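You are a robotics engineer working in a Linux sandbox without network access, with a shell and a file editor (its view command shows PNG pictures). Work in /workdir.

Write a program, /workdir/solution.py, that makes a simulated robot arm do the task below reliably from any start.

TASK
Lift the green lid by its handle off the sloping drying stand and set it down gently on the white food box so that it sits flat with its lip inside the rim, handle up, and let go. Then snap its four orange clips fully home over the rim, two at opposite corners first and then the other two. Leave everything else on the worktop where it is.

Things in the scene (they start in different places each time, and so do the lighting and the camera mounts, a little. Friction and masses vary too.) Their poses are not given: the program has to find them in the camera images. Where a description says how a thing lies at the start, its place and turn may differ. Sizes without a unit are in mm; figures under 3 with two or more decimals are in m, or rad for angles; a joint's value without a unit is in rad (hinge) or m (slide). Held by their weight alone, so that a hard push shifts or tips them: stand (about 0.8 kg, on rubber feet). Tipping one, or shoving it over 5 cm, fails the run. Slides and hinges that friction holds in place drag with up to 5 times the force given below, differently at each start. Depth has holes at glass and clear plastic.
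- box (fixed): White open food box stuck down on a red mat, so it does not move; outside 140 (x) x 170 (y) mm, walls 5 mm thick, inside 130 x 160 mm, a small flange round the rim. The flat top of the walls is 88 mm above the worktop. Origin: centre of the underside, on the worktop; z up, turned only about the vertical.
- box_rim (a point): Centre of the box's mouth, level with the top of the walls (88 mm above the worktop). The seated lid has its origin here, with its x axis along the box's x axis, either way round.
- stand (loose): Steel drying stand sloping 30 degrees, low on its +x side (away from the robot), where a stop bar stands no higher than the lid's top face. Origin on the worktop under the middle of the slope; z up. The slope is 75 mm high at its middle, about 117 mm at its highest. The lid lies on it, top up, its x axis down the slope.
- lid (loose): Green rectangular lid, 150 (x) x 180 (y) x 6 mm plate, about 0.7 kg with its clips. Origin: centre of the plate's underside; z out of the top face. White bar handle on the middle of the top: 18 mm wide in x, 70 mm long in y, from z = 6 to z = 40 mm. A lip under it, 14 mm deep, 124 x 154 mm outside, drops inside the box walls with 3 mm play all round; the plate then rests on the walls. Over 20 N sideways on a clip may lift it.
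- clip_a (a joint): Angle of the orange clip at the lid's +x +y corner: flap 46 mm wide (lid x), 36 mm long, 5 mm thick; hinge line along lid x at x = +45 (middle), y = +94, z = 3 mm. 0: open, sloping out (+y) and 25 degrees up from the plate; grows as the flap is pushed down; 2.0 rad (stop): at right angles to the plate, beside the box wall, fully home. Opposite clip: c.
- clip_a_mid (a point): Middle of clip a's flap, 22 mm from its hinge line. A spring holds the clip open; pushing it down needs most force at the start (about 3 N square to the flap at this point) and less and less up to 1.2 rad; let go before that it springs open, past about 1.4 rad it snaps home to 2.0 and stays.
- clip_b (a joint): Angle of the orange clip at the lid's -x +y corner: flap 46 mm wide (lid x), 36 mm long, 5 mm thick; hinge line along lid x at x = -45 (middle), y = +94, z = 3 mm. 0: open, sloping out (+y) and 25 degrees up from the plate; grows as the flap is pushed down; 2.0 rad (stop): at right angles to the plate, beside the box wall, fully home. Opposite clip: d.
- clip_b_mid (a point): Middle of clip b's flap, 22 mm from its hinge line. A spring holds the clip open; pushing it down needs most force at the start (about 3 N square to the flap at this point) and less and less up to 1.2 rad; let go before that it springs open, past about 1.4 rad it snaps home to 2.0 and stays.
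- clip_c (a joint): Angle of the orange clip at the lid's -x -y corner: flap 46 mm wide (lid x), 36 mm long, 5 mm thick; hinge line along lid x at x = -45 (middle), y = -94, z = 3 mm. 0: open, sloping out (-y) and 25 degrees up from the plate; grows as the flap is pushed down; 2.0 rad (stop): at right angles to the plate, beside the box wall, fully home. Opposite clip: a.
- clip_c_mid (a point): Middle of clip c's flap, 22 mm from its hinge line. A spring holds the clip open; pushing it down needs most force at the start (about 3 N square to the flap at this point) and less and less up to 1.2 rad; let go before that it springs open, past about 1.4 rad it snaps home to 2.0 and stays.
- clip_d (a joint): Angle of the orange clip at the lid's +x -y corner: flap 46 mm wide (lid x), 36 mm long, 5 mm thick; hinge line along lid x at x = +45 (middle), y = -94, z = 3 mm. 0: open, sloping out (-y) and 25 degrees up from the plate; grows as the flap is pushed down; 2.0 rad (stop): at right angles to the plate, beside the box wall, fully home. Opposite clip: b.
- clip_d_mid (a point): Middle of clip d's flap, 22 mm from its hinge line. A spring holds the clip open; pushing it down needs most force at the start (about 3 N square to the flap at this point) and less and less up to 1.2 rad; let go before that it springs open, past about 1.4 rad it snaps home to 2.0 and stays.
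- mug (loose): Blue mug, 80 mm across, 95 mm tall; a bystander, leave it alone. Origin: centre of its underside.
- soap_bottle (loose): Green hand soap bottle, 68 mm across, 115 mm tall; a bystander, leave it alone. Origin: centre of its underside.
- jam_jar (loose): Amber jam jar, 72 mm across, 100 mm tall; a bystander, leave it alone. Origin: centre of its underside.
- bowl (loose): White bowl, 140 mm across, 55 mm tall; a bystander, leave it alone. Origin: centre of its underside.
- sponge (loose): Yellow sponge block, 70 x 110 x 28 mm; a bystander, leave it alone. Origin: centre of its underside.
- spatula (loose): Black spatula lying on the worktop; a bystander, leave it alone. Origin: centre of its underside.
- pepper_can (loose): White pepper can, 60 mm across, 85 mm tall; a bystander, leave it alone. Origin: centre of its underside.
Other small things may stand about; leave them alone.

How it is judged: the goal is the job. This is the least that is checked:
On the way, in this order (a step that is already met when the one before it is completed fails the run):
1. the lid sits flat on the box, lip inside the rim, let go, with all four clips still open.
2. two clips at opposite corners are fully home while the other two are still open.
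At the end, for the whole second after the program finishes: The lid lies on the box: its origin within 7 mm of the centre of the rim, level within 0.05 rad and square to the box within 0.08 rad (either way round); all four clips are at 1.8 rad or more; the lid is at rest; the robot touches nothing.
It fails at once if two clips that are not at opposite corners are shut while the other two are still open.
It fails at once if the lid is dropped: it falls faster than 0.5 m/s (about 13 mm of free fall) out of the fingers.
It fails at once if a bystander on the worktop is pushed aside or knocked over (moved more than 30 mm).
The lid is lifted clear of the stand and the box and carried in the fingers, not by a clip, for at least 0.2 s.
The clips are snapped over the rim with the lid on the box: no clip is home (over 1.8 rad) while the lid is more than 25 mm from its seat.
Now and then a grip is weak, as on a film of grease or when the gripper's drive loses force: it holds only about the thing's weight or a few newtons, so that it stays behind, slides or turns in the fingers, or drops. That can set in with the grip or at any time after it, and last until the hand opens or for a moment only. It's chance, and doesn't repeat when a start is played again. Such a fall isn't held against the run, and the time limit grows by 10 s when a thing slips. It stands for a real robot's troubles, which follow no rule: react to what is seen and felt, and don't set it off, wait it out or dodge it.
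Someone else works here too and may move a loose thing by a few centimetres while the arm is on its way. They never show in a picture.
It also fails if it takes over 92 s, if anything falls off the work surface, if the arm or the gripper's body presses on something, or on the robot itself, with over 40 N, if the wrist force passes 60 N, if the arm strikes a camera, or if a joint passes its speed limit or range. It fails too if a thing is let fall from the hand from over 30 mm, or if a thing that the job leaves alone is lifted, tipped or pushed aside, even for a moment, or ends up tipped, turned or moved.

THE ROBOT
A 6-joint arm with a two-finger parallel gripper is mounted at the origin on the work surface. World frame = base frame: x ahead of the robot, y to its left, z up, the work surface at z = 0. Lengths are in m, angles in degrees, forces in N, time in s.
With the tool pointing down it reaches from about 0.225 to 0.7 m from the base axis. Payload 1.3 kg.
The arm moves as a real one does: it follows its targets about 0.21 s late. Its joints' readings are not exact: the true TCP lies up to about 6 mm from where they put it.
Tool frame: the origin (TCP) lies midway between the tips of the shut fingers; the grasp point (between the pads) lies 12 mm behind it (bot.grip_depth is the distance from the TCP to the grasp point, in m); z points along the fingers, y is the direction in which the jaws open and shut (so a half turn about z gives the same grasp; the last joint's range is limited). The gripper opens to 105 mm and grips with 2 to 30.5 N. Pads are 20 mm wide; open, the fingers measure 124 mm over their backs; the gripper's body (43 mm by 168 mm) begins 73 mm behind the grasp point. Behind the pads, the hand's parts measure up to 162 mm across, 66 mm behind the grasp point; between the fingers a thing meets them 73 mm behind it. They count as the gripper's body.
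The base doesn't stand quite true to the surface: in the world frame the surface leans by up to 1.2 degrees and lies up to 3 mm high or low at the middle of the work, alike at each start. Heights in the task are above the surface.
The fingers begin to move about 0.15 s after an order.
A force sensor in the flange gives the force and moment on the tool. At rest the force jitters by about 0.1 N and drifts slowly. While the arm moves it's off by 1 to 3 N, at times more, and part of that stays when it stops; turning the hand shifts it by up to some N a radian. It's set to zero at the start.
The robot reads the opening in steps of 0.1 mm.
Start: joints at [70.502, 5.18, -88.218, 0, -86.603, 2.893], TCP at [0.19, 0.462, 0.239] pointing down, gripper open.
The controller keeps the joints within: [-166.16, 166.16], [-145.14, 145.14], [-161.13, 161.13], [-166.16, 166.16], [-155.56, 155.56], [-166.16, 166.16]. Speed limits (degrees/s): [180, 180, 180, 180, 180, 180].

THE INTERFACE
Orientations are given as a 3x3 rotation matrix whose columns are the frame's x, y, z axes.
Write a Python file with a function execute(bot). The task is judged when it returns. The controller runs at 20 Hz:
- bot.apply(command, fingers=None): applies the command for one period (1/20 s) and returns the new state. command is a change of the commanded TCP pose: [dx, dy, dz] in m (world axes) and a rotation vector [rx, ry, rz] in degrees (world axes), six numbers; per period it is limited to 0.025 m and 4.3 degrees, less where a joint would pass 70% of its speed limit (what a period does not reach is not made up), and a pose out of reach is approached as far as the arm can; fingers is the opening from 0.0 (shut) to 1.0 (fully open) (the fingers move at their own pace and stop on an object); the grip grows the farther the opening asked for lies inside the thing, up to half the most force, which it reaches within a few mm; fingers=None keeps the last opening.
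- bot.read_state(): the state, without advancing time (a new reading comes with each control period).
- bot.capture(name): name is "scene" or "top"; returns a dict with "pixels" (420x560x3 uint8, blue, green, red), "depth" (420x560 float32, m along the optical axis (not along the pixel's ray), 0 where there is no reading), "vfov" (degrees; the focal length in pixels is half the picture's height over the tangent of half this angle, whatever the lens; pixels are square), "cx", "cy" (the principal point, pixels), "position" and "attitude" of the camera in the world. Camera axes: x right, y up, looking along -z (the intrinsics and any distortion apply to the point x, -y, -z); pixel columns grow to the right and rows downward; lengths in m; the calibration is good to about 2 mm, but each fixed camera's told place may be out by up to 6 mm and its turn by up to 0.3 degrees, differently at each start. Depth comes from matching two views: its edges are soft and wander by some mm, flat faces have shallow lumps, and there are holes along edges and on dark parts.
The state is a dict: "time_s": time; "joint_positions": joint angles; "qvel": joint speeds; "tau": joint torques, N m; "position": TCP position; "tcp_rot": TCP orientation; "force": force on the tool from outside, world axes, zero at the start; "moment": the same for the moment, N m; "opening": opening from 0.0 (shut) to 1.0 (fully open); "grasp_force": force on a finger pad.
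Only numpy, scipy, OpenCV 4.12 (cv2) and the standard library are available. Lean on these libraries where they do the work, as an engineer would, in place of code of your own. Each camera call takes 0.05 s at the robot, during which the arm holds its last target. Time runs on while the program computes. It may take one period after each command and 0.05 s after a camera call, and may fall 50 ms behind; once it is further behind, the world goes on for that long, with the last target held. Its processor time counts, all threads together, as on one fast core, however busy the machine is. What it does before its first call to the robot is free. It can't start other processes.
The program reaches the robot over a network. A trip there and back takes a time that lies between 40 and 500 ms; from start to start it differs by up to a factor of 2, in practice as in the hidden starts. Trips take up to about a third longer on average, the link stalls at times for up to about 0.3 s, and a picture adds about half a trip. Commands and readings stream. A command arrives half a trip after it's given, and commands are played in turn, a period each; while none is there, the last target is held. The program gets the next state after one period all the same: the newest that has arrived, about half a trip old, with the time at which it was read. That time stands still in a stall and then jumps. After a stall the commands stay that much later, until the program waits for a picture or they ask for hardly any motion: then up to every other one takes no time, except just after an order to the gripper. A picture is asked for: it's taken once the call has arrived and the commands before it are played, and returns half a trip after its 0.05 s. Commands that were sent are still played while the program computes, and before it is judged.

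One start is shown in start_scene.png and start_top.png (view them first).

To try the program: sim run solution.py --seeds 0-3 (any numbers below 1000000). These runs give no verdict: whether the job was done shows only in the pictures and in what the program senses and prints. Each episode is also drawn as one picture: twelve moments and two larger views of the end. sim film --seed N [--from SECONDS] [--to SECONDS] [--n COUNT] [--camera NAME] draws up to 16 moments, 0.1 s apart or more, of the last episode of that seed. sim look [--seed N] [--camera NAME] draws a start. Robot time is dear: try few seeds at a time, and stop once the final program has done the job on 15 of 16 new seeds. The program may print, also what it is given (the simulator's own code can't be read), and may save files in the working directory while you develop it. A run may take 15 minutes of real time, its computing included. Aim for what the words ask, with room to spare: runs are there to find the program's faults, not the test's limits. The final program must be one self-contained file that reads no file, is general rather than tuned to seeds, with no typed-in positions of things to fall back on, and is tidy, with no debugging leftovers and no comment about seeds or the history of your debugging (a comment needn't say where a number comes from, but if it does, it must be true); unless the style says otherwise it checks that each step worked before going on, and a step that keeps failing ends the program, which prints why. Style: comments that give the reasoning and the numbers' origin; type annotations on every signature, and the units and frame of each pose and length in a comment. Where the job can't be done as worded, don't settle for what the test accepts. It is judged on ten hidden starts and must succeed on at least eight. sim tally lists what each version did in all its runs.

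View /workdir/start_scene.png

View /workdir/start_top.png

```bash
cd /workdir; ls -la; sim --help; sim run --help; sim film --help; sim look --help; python -V; nproc; python -c "import matplotlib; print('mpl')"
```

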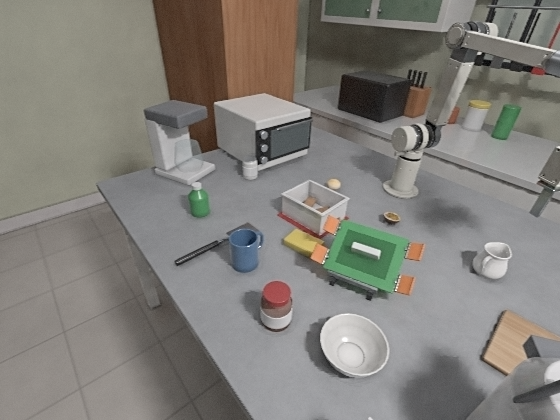

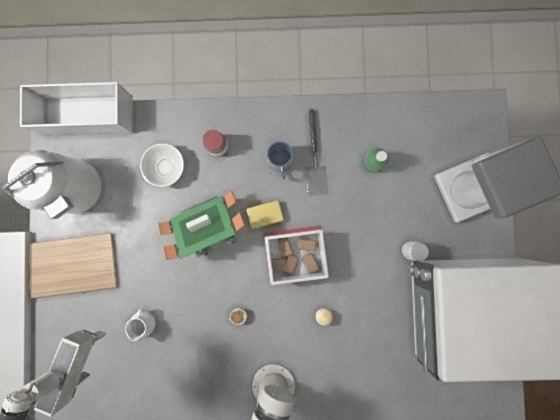

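```text
total 620
drwxr-xr-x  3 agent agent   4096 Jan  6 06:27 .
drwxr-xr-x 23 root  root    4096 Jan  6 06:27 ..
drwxr-xr-x  2 agent agent   4096 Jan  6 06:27 pics
-rw-r--r--  1 agent agent 321770 Jan  1  1970 start_scene.png
-rw-r--r--  1 agent agent 297117 Jan  1  1970 start_top.png
usage: sim [-h] {run,look,film,tally} ...

positional arguments:
  {run,look,film,tally}

options:
  -h, --help            show this help message and exit
usage: sim run [-h] [--seeds SEEDS] [--film] program

positional arguments:
  program

options:
  -h, --help     show this help message and exit
  --seeds SEEDS
  --film
usage: sim film [-h] [--seed SEED] [--from START] [--to STOP] [--n N]
                [--camera CAMERA]

options:
  -h, --help       show this help message and exit
  --seed SEED
  --from START
  --to STOP
  --n N
  --camera CAMERA
usage: sim look [-h] [--seed SEED] [--camera CAMERA]

options:
  -h, --help       show this help message and exit
  --seed SEED
  --camera CAMERA
Python 3.13.15
4
Traceback (most recent call last):
  File "<string>", line 1, in <module>
    import matplotlib; print('mpl')
    ^^^^^^^^^^^^^^^^^
ModuleNotFoundError: No module named 'matplotlib'
```

```bash
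cd /workdir; mkdir -p data; cat > grab.py <<'E'
import numpy as np, pickle, time, os
def execute(bot):
    s=bot.read_state(); print(s, bot.grip_depth, [a for a in dir(bot) if not a.startswith('_')])
    out={'state':s,'caps':[]}
    for i in range(3):
        for n in ('top','scene'):
            c=bot.capture(n); out['caps'].append((n,c)); print(n,bot.read_state()['time_s'])
    for n,c in out['caps'][:2]: print(n,{k:v for k,v in c.items() if k not in('pixels','depth')})
    pickle.dump(out,open('data/g_%d.pkl'%(time.time()*1000),'wb'))
E
time sim run grab.py --seeds 0-5; ls data pics; sim tally
```

```text
seed 0: ran (2.59 s)
  peaks (forces smoothed over 0.04 s; joint_speed as a share of its limit): {'wrist_N': 0.02, 'joint_speed': 0.0}
  printed:
    {'time_s': 0.0, 'joint_positions': array([ 7.05024770e+01,  5.21116038e+00, -8.82246659e+01,  6.64029233e-03,
           -8.66021440e+01,  2.89295019e+00]), 'qvel': array([ 0.04259617, -0.01467932, -0.0197515 , -0.01217418, -0.06754067,
            0.01597684]), 'tau': array([-4.26287760e-02, -9.40156074e+00,  1.01356305e+01, -3.34012056e-01,
           -2.62360861e-02,  2.59084263e-03]), 'position': array([0.19041565, 0.46229781, 0.23816878]), 'tcp_rot': array([[ 3.80922920e-01,  9.24606738e-01, -3.30246088e-04],
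           [ 9.24606556e-01, -3.80923054e-01, -5.86090678e-04],
           [-6.67701739e-04, -8.20923258e-05, -9.99999774e-01]]), 'force': array([0., 0., 0.]), 'moment': array([-6.70160379e-05, -9.42937064e-04,  5.70392436e-04]), 'grasp_force': 0.0, 'opening': 1.0001332571863697} 0.0115 ['PlanningError', 'apply', 'capture', 'grip_depth', 'read_state']
    top 0.1667
    scene 0.3833
    top 0.5917
    scene 0.8083
    top 1.025
    scene 1.2417
    top {'vfov': 58.116071641789254, 'cx': 276.649097912394, 'cy': 207.33102019758056, 'position': array([ 0.51543861, -0.07349403,  1.23186358]), 'attitude': array([[-0.0073639 ,  0.99765742, -0.06801059],
           [-0.99986743, -0.00833381, -0.01398843],
           [-0.01452245,  0.06789856,  0.99758653]])}
    scene {'vfov': 68.59472199560486, 'cx': 278.86696235837854, 'cy': 211.4597219458625, 'position': array([1.06176288, 0.51965912, 0.64254767]), 'attitude': array([[-0.76791867, -0.37235055,  0.52120628],
           [ 0.64022549, -0.47195902,  0.60610726],
           [ 0.02030364,  0.79913062,  0.60081445]])}
seed 1: ran (3.3 s)
  peaks (forces smoothed over 0.04 s; joint_speed as a share of its limit): {'wrist_N': 0.02, 'joint_speed': 0.0}
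  printed:
    {'time_s': 0.0, 'joint_positions': array([ 7.05027084e+01,  5.21137245e+00, -8.82249886e+01,  6.40995393e-03,
           -8.66020787e+01,  2.89356227e+00]), 'qvel': array([-0.00384084,  0.01805554, -0.00984728,  0.01297898,  0.06167903,
            0.07456968]), 'tau': array([-4.12314823e-02, -9.41001016e+00,  1.01388196e+01, -3.33055148e-01,
           -1.91157885e-02,  6.01382997e-03]), 'position': array([0.1904144 , 0.4622969 , 0.23816443]), 'tcp_rot': array([[ 3.80928841e-01,  9.24604299e-01, -3.29195221e-04],
           [ 9.24604111e-01, -3.80928975e-01, -5.95154531e-04],
           [-6.75682436e-04, -7.76637286e-05, -9.99999769e-01]]), 'force': array([0., 0., 0.]), 'moment': array([0.01092918, 0.0072857 , 0.00411823]), 'grasp_force': 0.0, 'opening': 1.0001332571863697} 0.0115 ['PlanningError', 'apply', 'capture', 'grip_depth', 'read_state']
    top 0.2417
    scene 0.575
    top 0.9083
    scene 1.2417
    top 1.575
    scene 1.9083
    top {'vfov': 58.116071641789254, 'cx': 276.649097912394, 'cy': 207.33102019758056, 'position': array([ 0.49796602, -0.06327409,  1.25312385]), 'attitude': array([[-0.02015827,  0.9967579 , -0.07789314],
           [-0.99961705, -0.02157067, -0.01733386],
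           [-0.01895787,  0.07751389,  0.99681101]])}
    scene {'vfov': 68.59472199560486, 'cx': 278.86696235837854, 'cy': 211.4597219458625, 'position': array([1.06449539, 0.49888778, 0.60381725]), 'attitude': array([[-0.74848051, -0.37923861,  0.54401747],
           [ 0.66289427, -0.45094338,  0.59767989],
           [ 0.01865778,  0.80797781,  0.58891743]])}
seed 2: ran (2.66 s)
  peaks (forces smoothed over 0.04 s; joint_speed as a share of its limit): {'wrist_N': 0.02, 'joint_speed': 0.0}
  printed:
    {'time_s': 0.0, 'joint_positions': array([ 7.05030198e+01,  5.21138037e+00, -8.82248398e+01,  6.61871318e-03,
           -8.66023304e+01,  2.89374792e+00]), 'qvel': array([-0.0122149 , -0.02387062,  0.09019883,  0.04000228,  0.02914093,
           -0.03340017]), 'tau': array([-4.26056283e-02, -9.41568996e+00,  1.01353787e+01, -3.34140508e-01,
           -2.56514141e-02, -4.62801999e-03]), 'position': array([0.19041076, 0.46229786, 0.23816545]), 'tcp_rot': array([[ 3.80927009e-01,  9.24605052e-01, -3.33266318e-04],
           [ 9.24604864e-01, -3.80927146e-01, -5.95766183e-04],
           [-6.77798610e-04, -8.11962284e-05, -9.99999767e-01]]), 'force': array([0., 0., 0.]), 'moment': array([-0.00016778,  0.00158777,  0.00119733]), 'grasp_force': 0.0, 'opening': 1.0001332571863697} 0.0115 ['PlanningError', 'apply', 'capture', 'grip_depth', 'read_state']
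    top 0.1667
    scene 0.3917
    top 0.6167
    scene 0.8417
    top 1.075
    scene 1.3
    top {'vfov': 58.116071641789254, 'cx': 276.649097912394, 'cy': 207.33102019758056, 'position': array([ 0.50940401, -0.04640945,  1.25869697]), 'attitude': array([[ 0.01462114,  0.99719466, -0.07341004],
           [-0.999852  ,  0.01524676,  0.0079691 ],
           [ 0.00906601,  0.07328266,  0.99727   ]])}
    scene {'vfov': 68.59472199560486, 'cx': 278.86696235837854, 'cy': 211.4597219458625, 'position': array([1.08104877, 0.52605256, 0.628391  ]), 'attitude': array([[-0.76275569, -0.38481215,  0.51973395],
           [ 0.64662345, -0.44258962,  0.62128298],
           [-0.00904839,  0.80995929,  0.5864163 ]])}
seed 3: ran (2.75 s)
  peaks (forces smoothed over 0.04 s; joint_speed as a share of its limit): {'wrist_N': 0.02, 'joint_speed': 0.0}
  printed:
    {'time_s': 0.0, 'joint_positions': array([ 7.05027954e+01,  5.21133874e+00, -8.82250709e+01,  6.59241563e-03,
           -8.66017672e+01,  2.89344034e+00]), 'qvel': array([-0.02327377,  0.03976977,  0.05484491,  0.05336952, -0.02481419,
           -0.01763059]), 'tau': array([-4.79986133e-02, -9.42523259e+00,  1.01339271e+01, -3.26911549e-01,
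           -2.26108012e-02, -9.10590302e-04]), 'position': array([0.1904132 , 0.46229851, 0.23816393]), 'tcp_rot': array([[ 3.80925645e-01,  9.24605615e-01, -3.30659684e-04],
           [ 9.24605431e-01, -3.80925780e-01, -5.89769193e-04],
           [-6.71260705e-04, -8.10715292e-05, -9.99999771e-01]]), 'force': array([0., 0., 0.]), 'moment': array([-0.00860393,  0.00134761,  0.006559  ]), 'grasp_force': 0.0, 'opening': 1.0001332571863697} 0.0115 ['PlanningError', 'apply', 'capture', 'grip_depth', 'read_state']
    top 0.1833
    scene 0.425
    top 0.6667
    scene 0.9083
    top 1.15
    scene 1.3917
    top {'vfov': 58.116071641789254, 'cx': 276.649097912394, 'cy': 207.33102019758056, 'position': array([ 0.52243493, -0.06322037,  1.25930669]), 'attitude': array([[ 0.02338758,  0.99879618, -0.0431185 ],
           [-0.99939464,  0.02224689, -0.0267477 ],
           [-0.02575625,  0.04371796,  0.99871185]])}
    scene {'vfov': 68.59472199560486, 'cx': 278.86696235837854, 'cy': 211.4597219458625, 'position': array([1.08027442, 0.51059272, 0.62940966]), 'attitude': array([[-0.75999944, -0.38230376,  0.52558984],
           [ 0.64990436, -0.45328199,  0.61004898],
           [ 0.00501638,  0.80522001,  0.59295494]])}
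seed 4: ran (3.33 s)
  peaks (forces smoothed over 0.04 s; joint_speed as a share of its limit): {'wrist_N': 0.02, 'joint_speed': 0.0}
  printed:
    {'time_s': 0.0, 'joint_positions': array([ 7.05027629e+01,  5.21138220e+00, -8.82249051e+01,  6.77796473e-03,
           -8.66020304e+01,  2.89342456e+00]), 'qvel': array([ 0.00167717,  0.02211951,  0.0283956 , -0.01420063, -0.0425422 ,
            0.03195039]), 'tau': array([-4.37293492e-02, -9.42068941e+00,  1.01338982e+01, -3.31585266e-01,
           -3.14139063e-02, -3.51257864e-03]), 'position': array([0.19041247, 0.46229833, 0.2381648 ]), 'tcp_rot': array([[ 3.80926091e-01,  9.24605430e-01, -3.34527919e-04],
           [ 9.24605245e-01, -3.80926229e-01, -5.91007390e-04],
           [-6.73879100e-04, -8.41761333e-05, -9.99999769e-01]]), 'force': array([0., 0., 0.]), 'moment': array([ 0.00152627, -0.00285463,  0.01335829]), 'grasp_force': 0.0, 'opening': 1.0001332571863697} 0.0115 ['PlanningError', 'apply', 'capture', 'grip_depth', 'read_state']
    top 0.25
    scene 0.5833
    top 0.9167
    scene 1.2583
    top 1.5917
    scene 1.9333
    top {'vfov': 58.116071641789254, 'cx': 276.649097912394, 'cy': 207.33102019758056, 'position': array([ 0.49902727, -0.07643163,  1.25629224]), 'attitude': array([[ 0.01201145,  0.99660212, -0.08148577],
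           [-0.99942415,  0.00937917, -0.03260982],
           [-0.03173474,  0.08183053,  0.99614089]])}
    scene {'vfov': 68.59472199560486, 'cx': 278.86696235837854, 'cy': 211.4597219458625, 'position': array([1.07784552, 0.53567808, 0.62947185]), 'attitude': array([[-0.74529147, -0.38074326,  0.54733463],
           [ 0.6667127 , -0.43284761,  0.60674304],
           [ 0.00589916,  0.81711536,  0.576444  ]])}
seed 5: ran (2.98 s)
  peaks (forces smoothed over 0.04 s; joint_speed as a share of its limit): {'wrist_N': 0.02, 'joint_speed': 0.0}
  printed:
    {'time_s': 0.0, 'joint_positions': array([ 7.05028128e+01,  5.21113683e+00, -8.82249653e+01,  6.23952707e-03,
           -8.66019864e+01,  2.89313380e+00]), 'qvel': array([ 0.02726348,  0.07708846,  0.01475771, -0.04416147,  0.00914784,
            0.01492102]), 'tau': array([-4.30919954e-02, -9.43249898e+00,  1.01274443e+01, -3.28615407e-01,
           -3.31433054e-02,  3.01328822e-03]), 'position': array([0.19041453, 0.46229746, 0.23816677]), 'tcp_rot': array([[ 3.80920079e-01,  9.24607910e-01, -3.24349466e-04],
           [ 9.24607725e-01, -3.80920210e-01, -5.90368542e-04],
           [-6.69410690e-04, -7.50127902e-05, -9.99999773e-01]]), 'force': array([0., 0., 0.]), 'moment': array([-0.01285589, -0.00452156, -0.00109679]), 'grasp_force': 0.0, 'opening': 1.0001332571863697} 0.0115 ['PlanningError', 'apply', 'capture', 'grip_depth', 'read_state']
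    top 0.2
    scene 0.4833
    top 0.7583
    scene 1.0417
    top 1.3167
    scene 1.6
    top {'vfov': 58.116071641789254, 'cx': 276.649097912394, 'cy': 207.33102019758056, 'position': array([ 0.50790533, -0.05128357,  1.24436844]), 'attitude': array([[-1.61904406e-02,  9.97882678e-01, -6.29922994e-02],
           [-9.99868462e-01, -1.60975521e-02,  1.98187108e-03],
           [ 9.63653006e-04,  6.30161009e-02,  9.98012045e-01]])}
    scene {'vfov': 68.59472199560486, 'cx': 278.86696235837854, 'cy': 211.4597219458625, 'position': array([1.06807205, 0.50769143, 0.62820997]), 'attitude': array([[-0.78260422, -0.34533409,  0.5179527 ],
           [ 0.62171804, -0.47578827,  0.62216734],
           [ 0.03158023,  0.80893133,  0.58705434]])}
6 run
data:
g_1799216891911.pkl
g_1799216891936.pkl
g_1799216891960.pkl
g_1799216892455.pkl
g_1799216896288.pkl
g_1799216896325.pkl

pics:
version 1, grab.py: 6 runs, on seeds 0-5; peak wrist force 0 N, highest fall 0 mm, largest shift of a thing to be left alone 0 mm
The program as it stands hasn't run.

real	0m9.615s
user	0m0.021s
sys	0m0.004s
```

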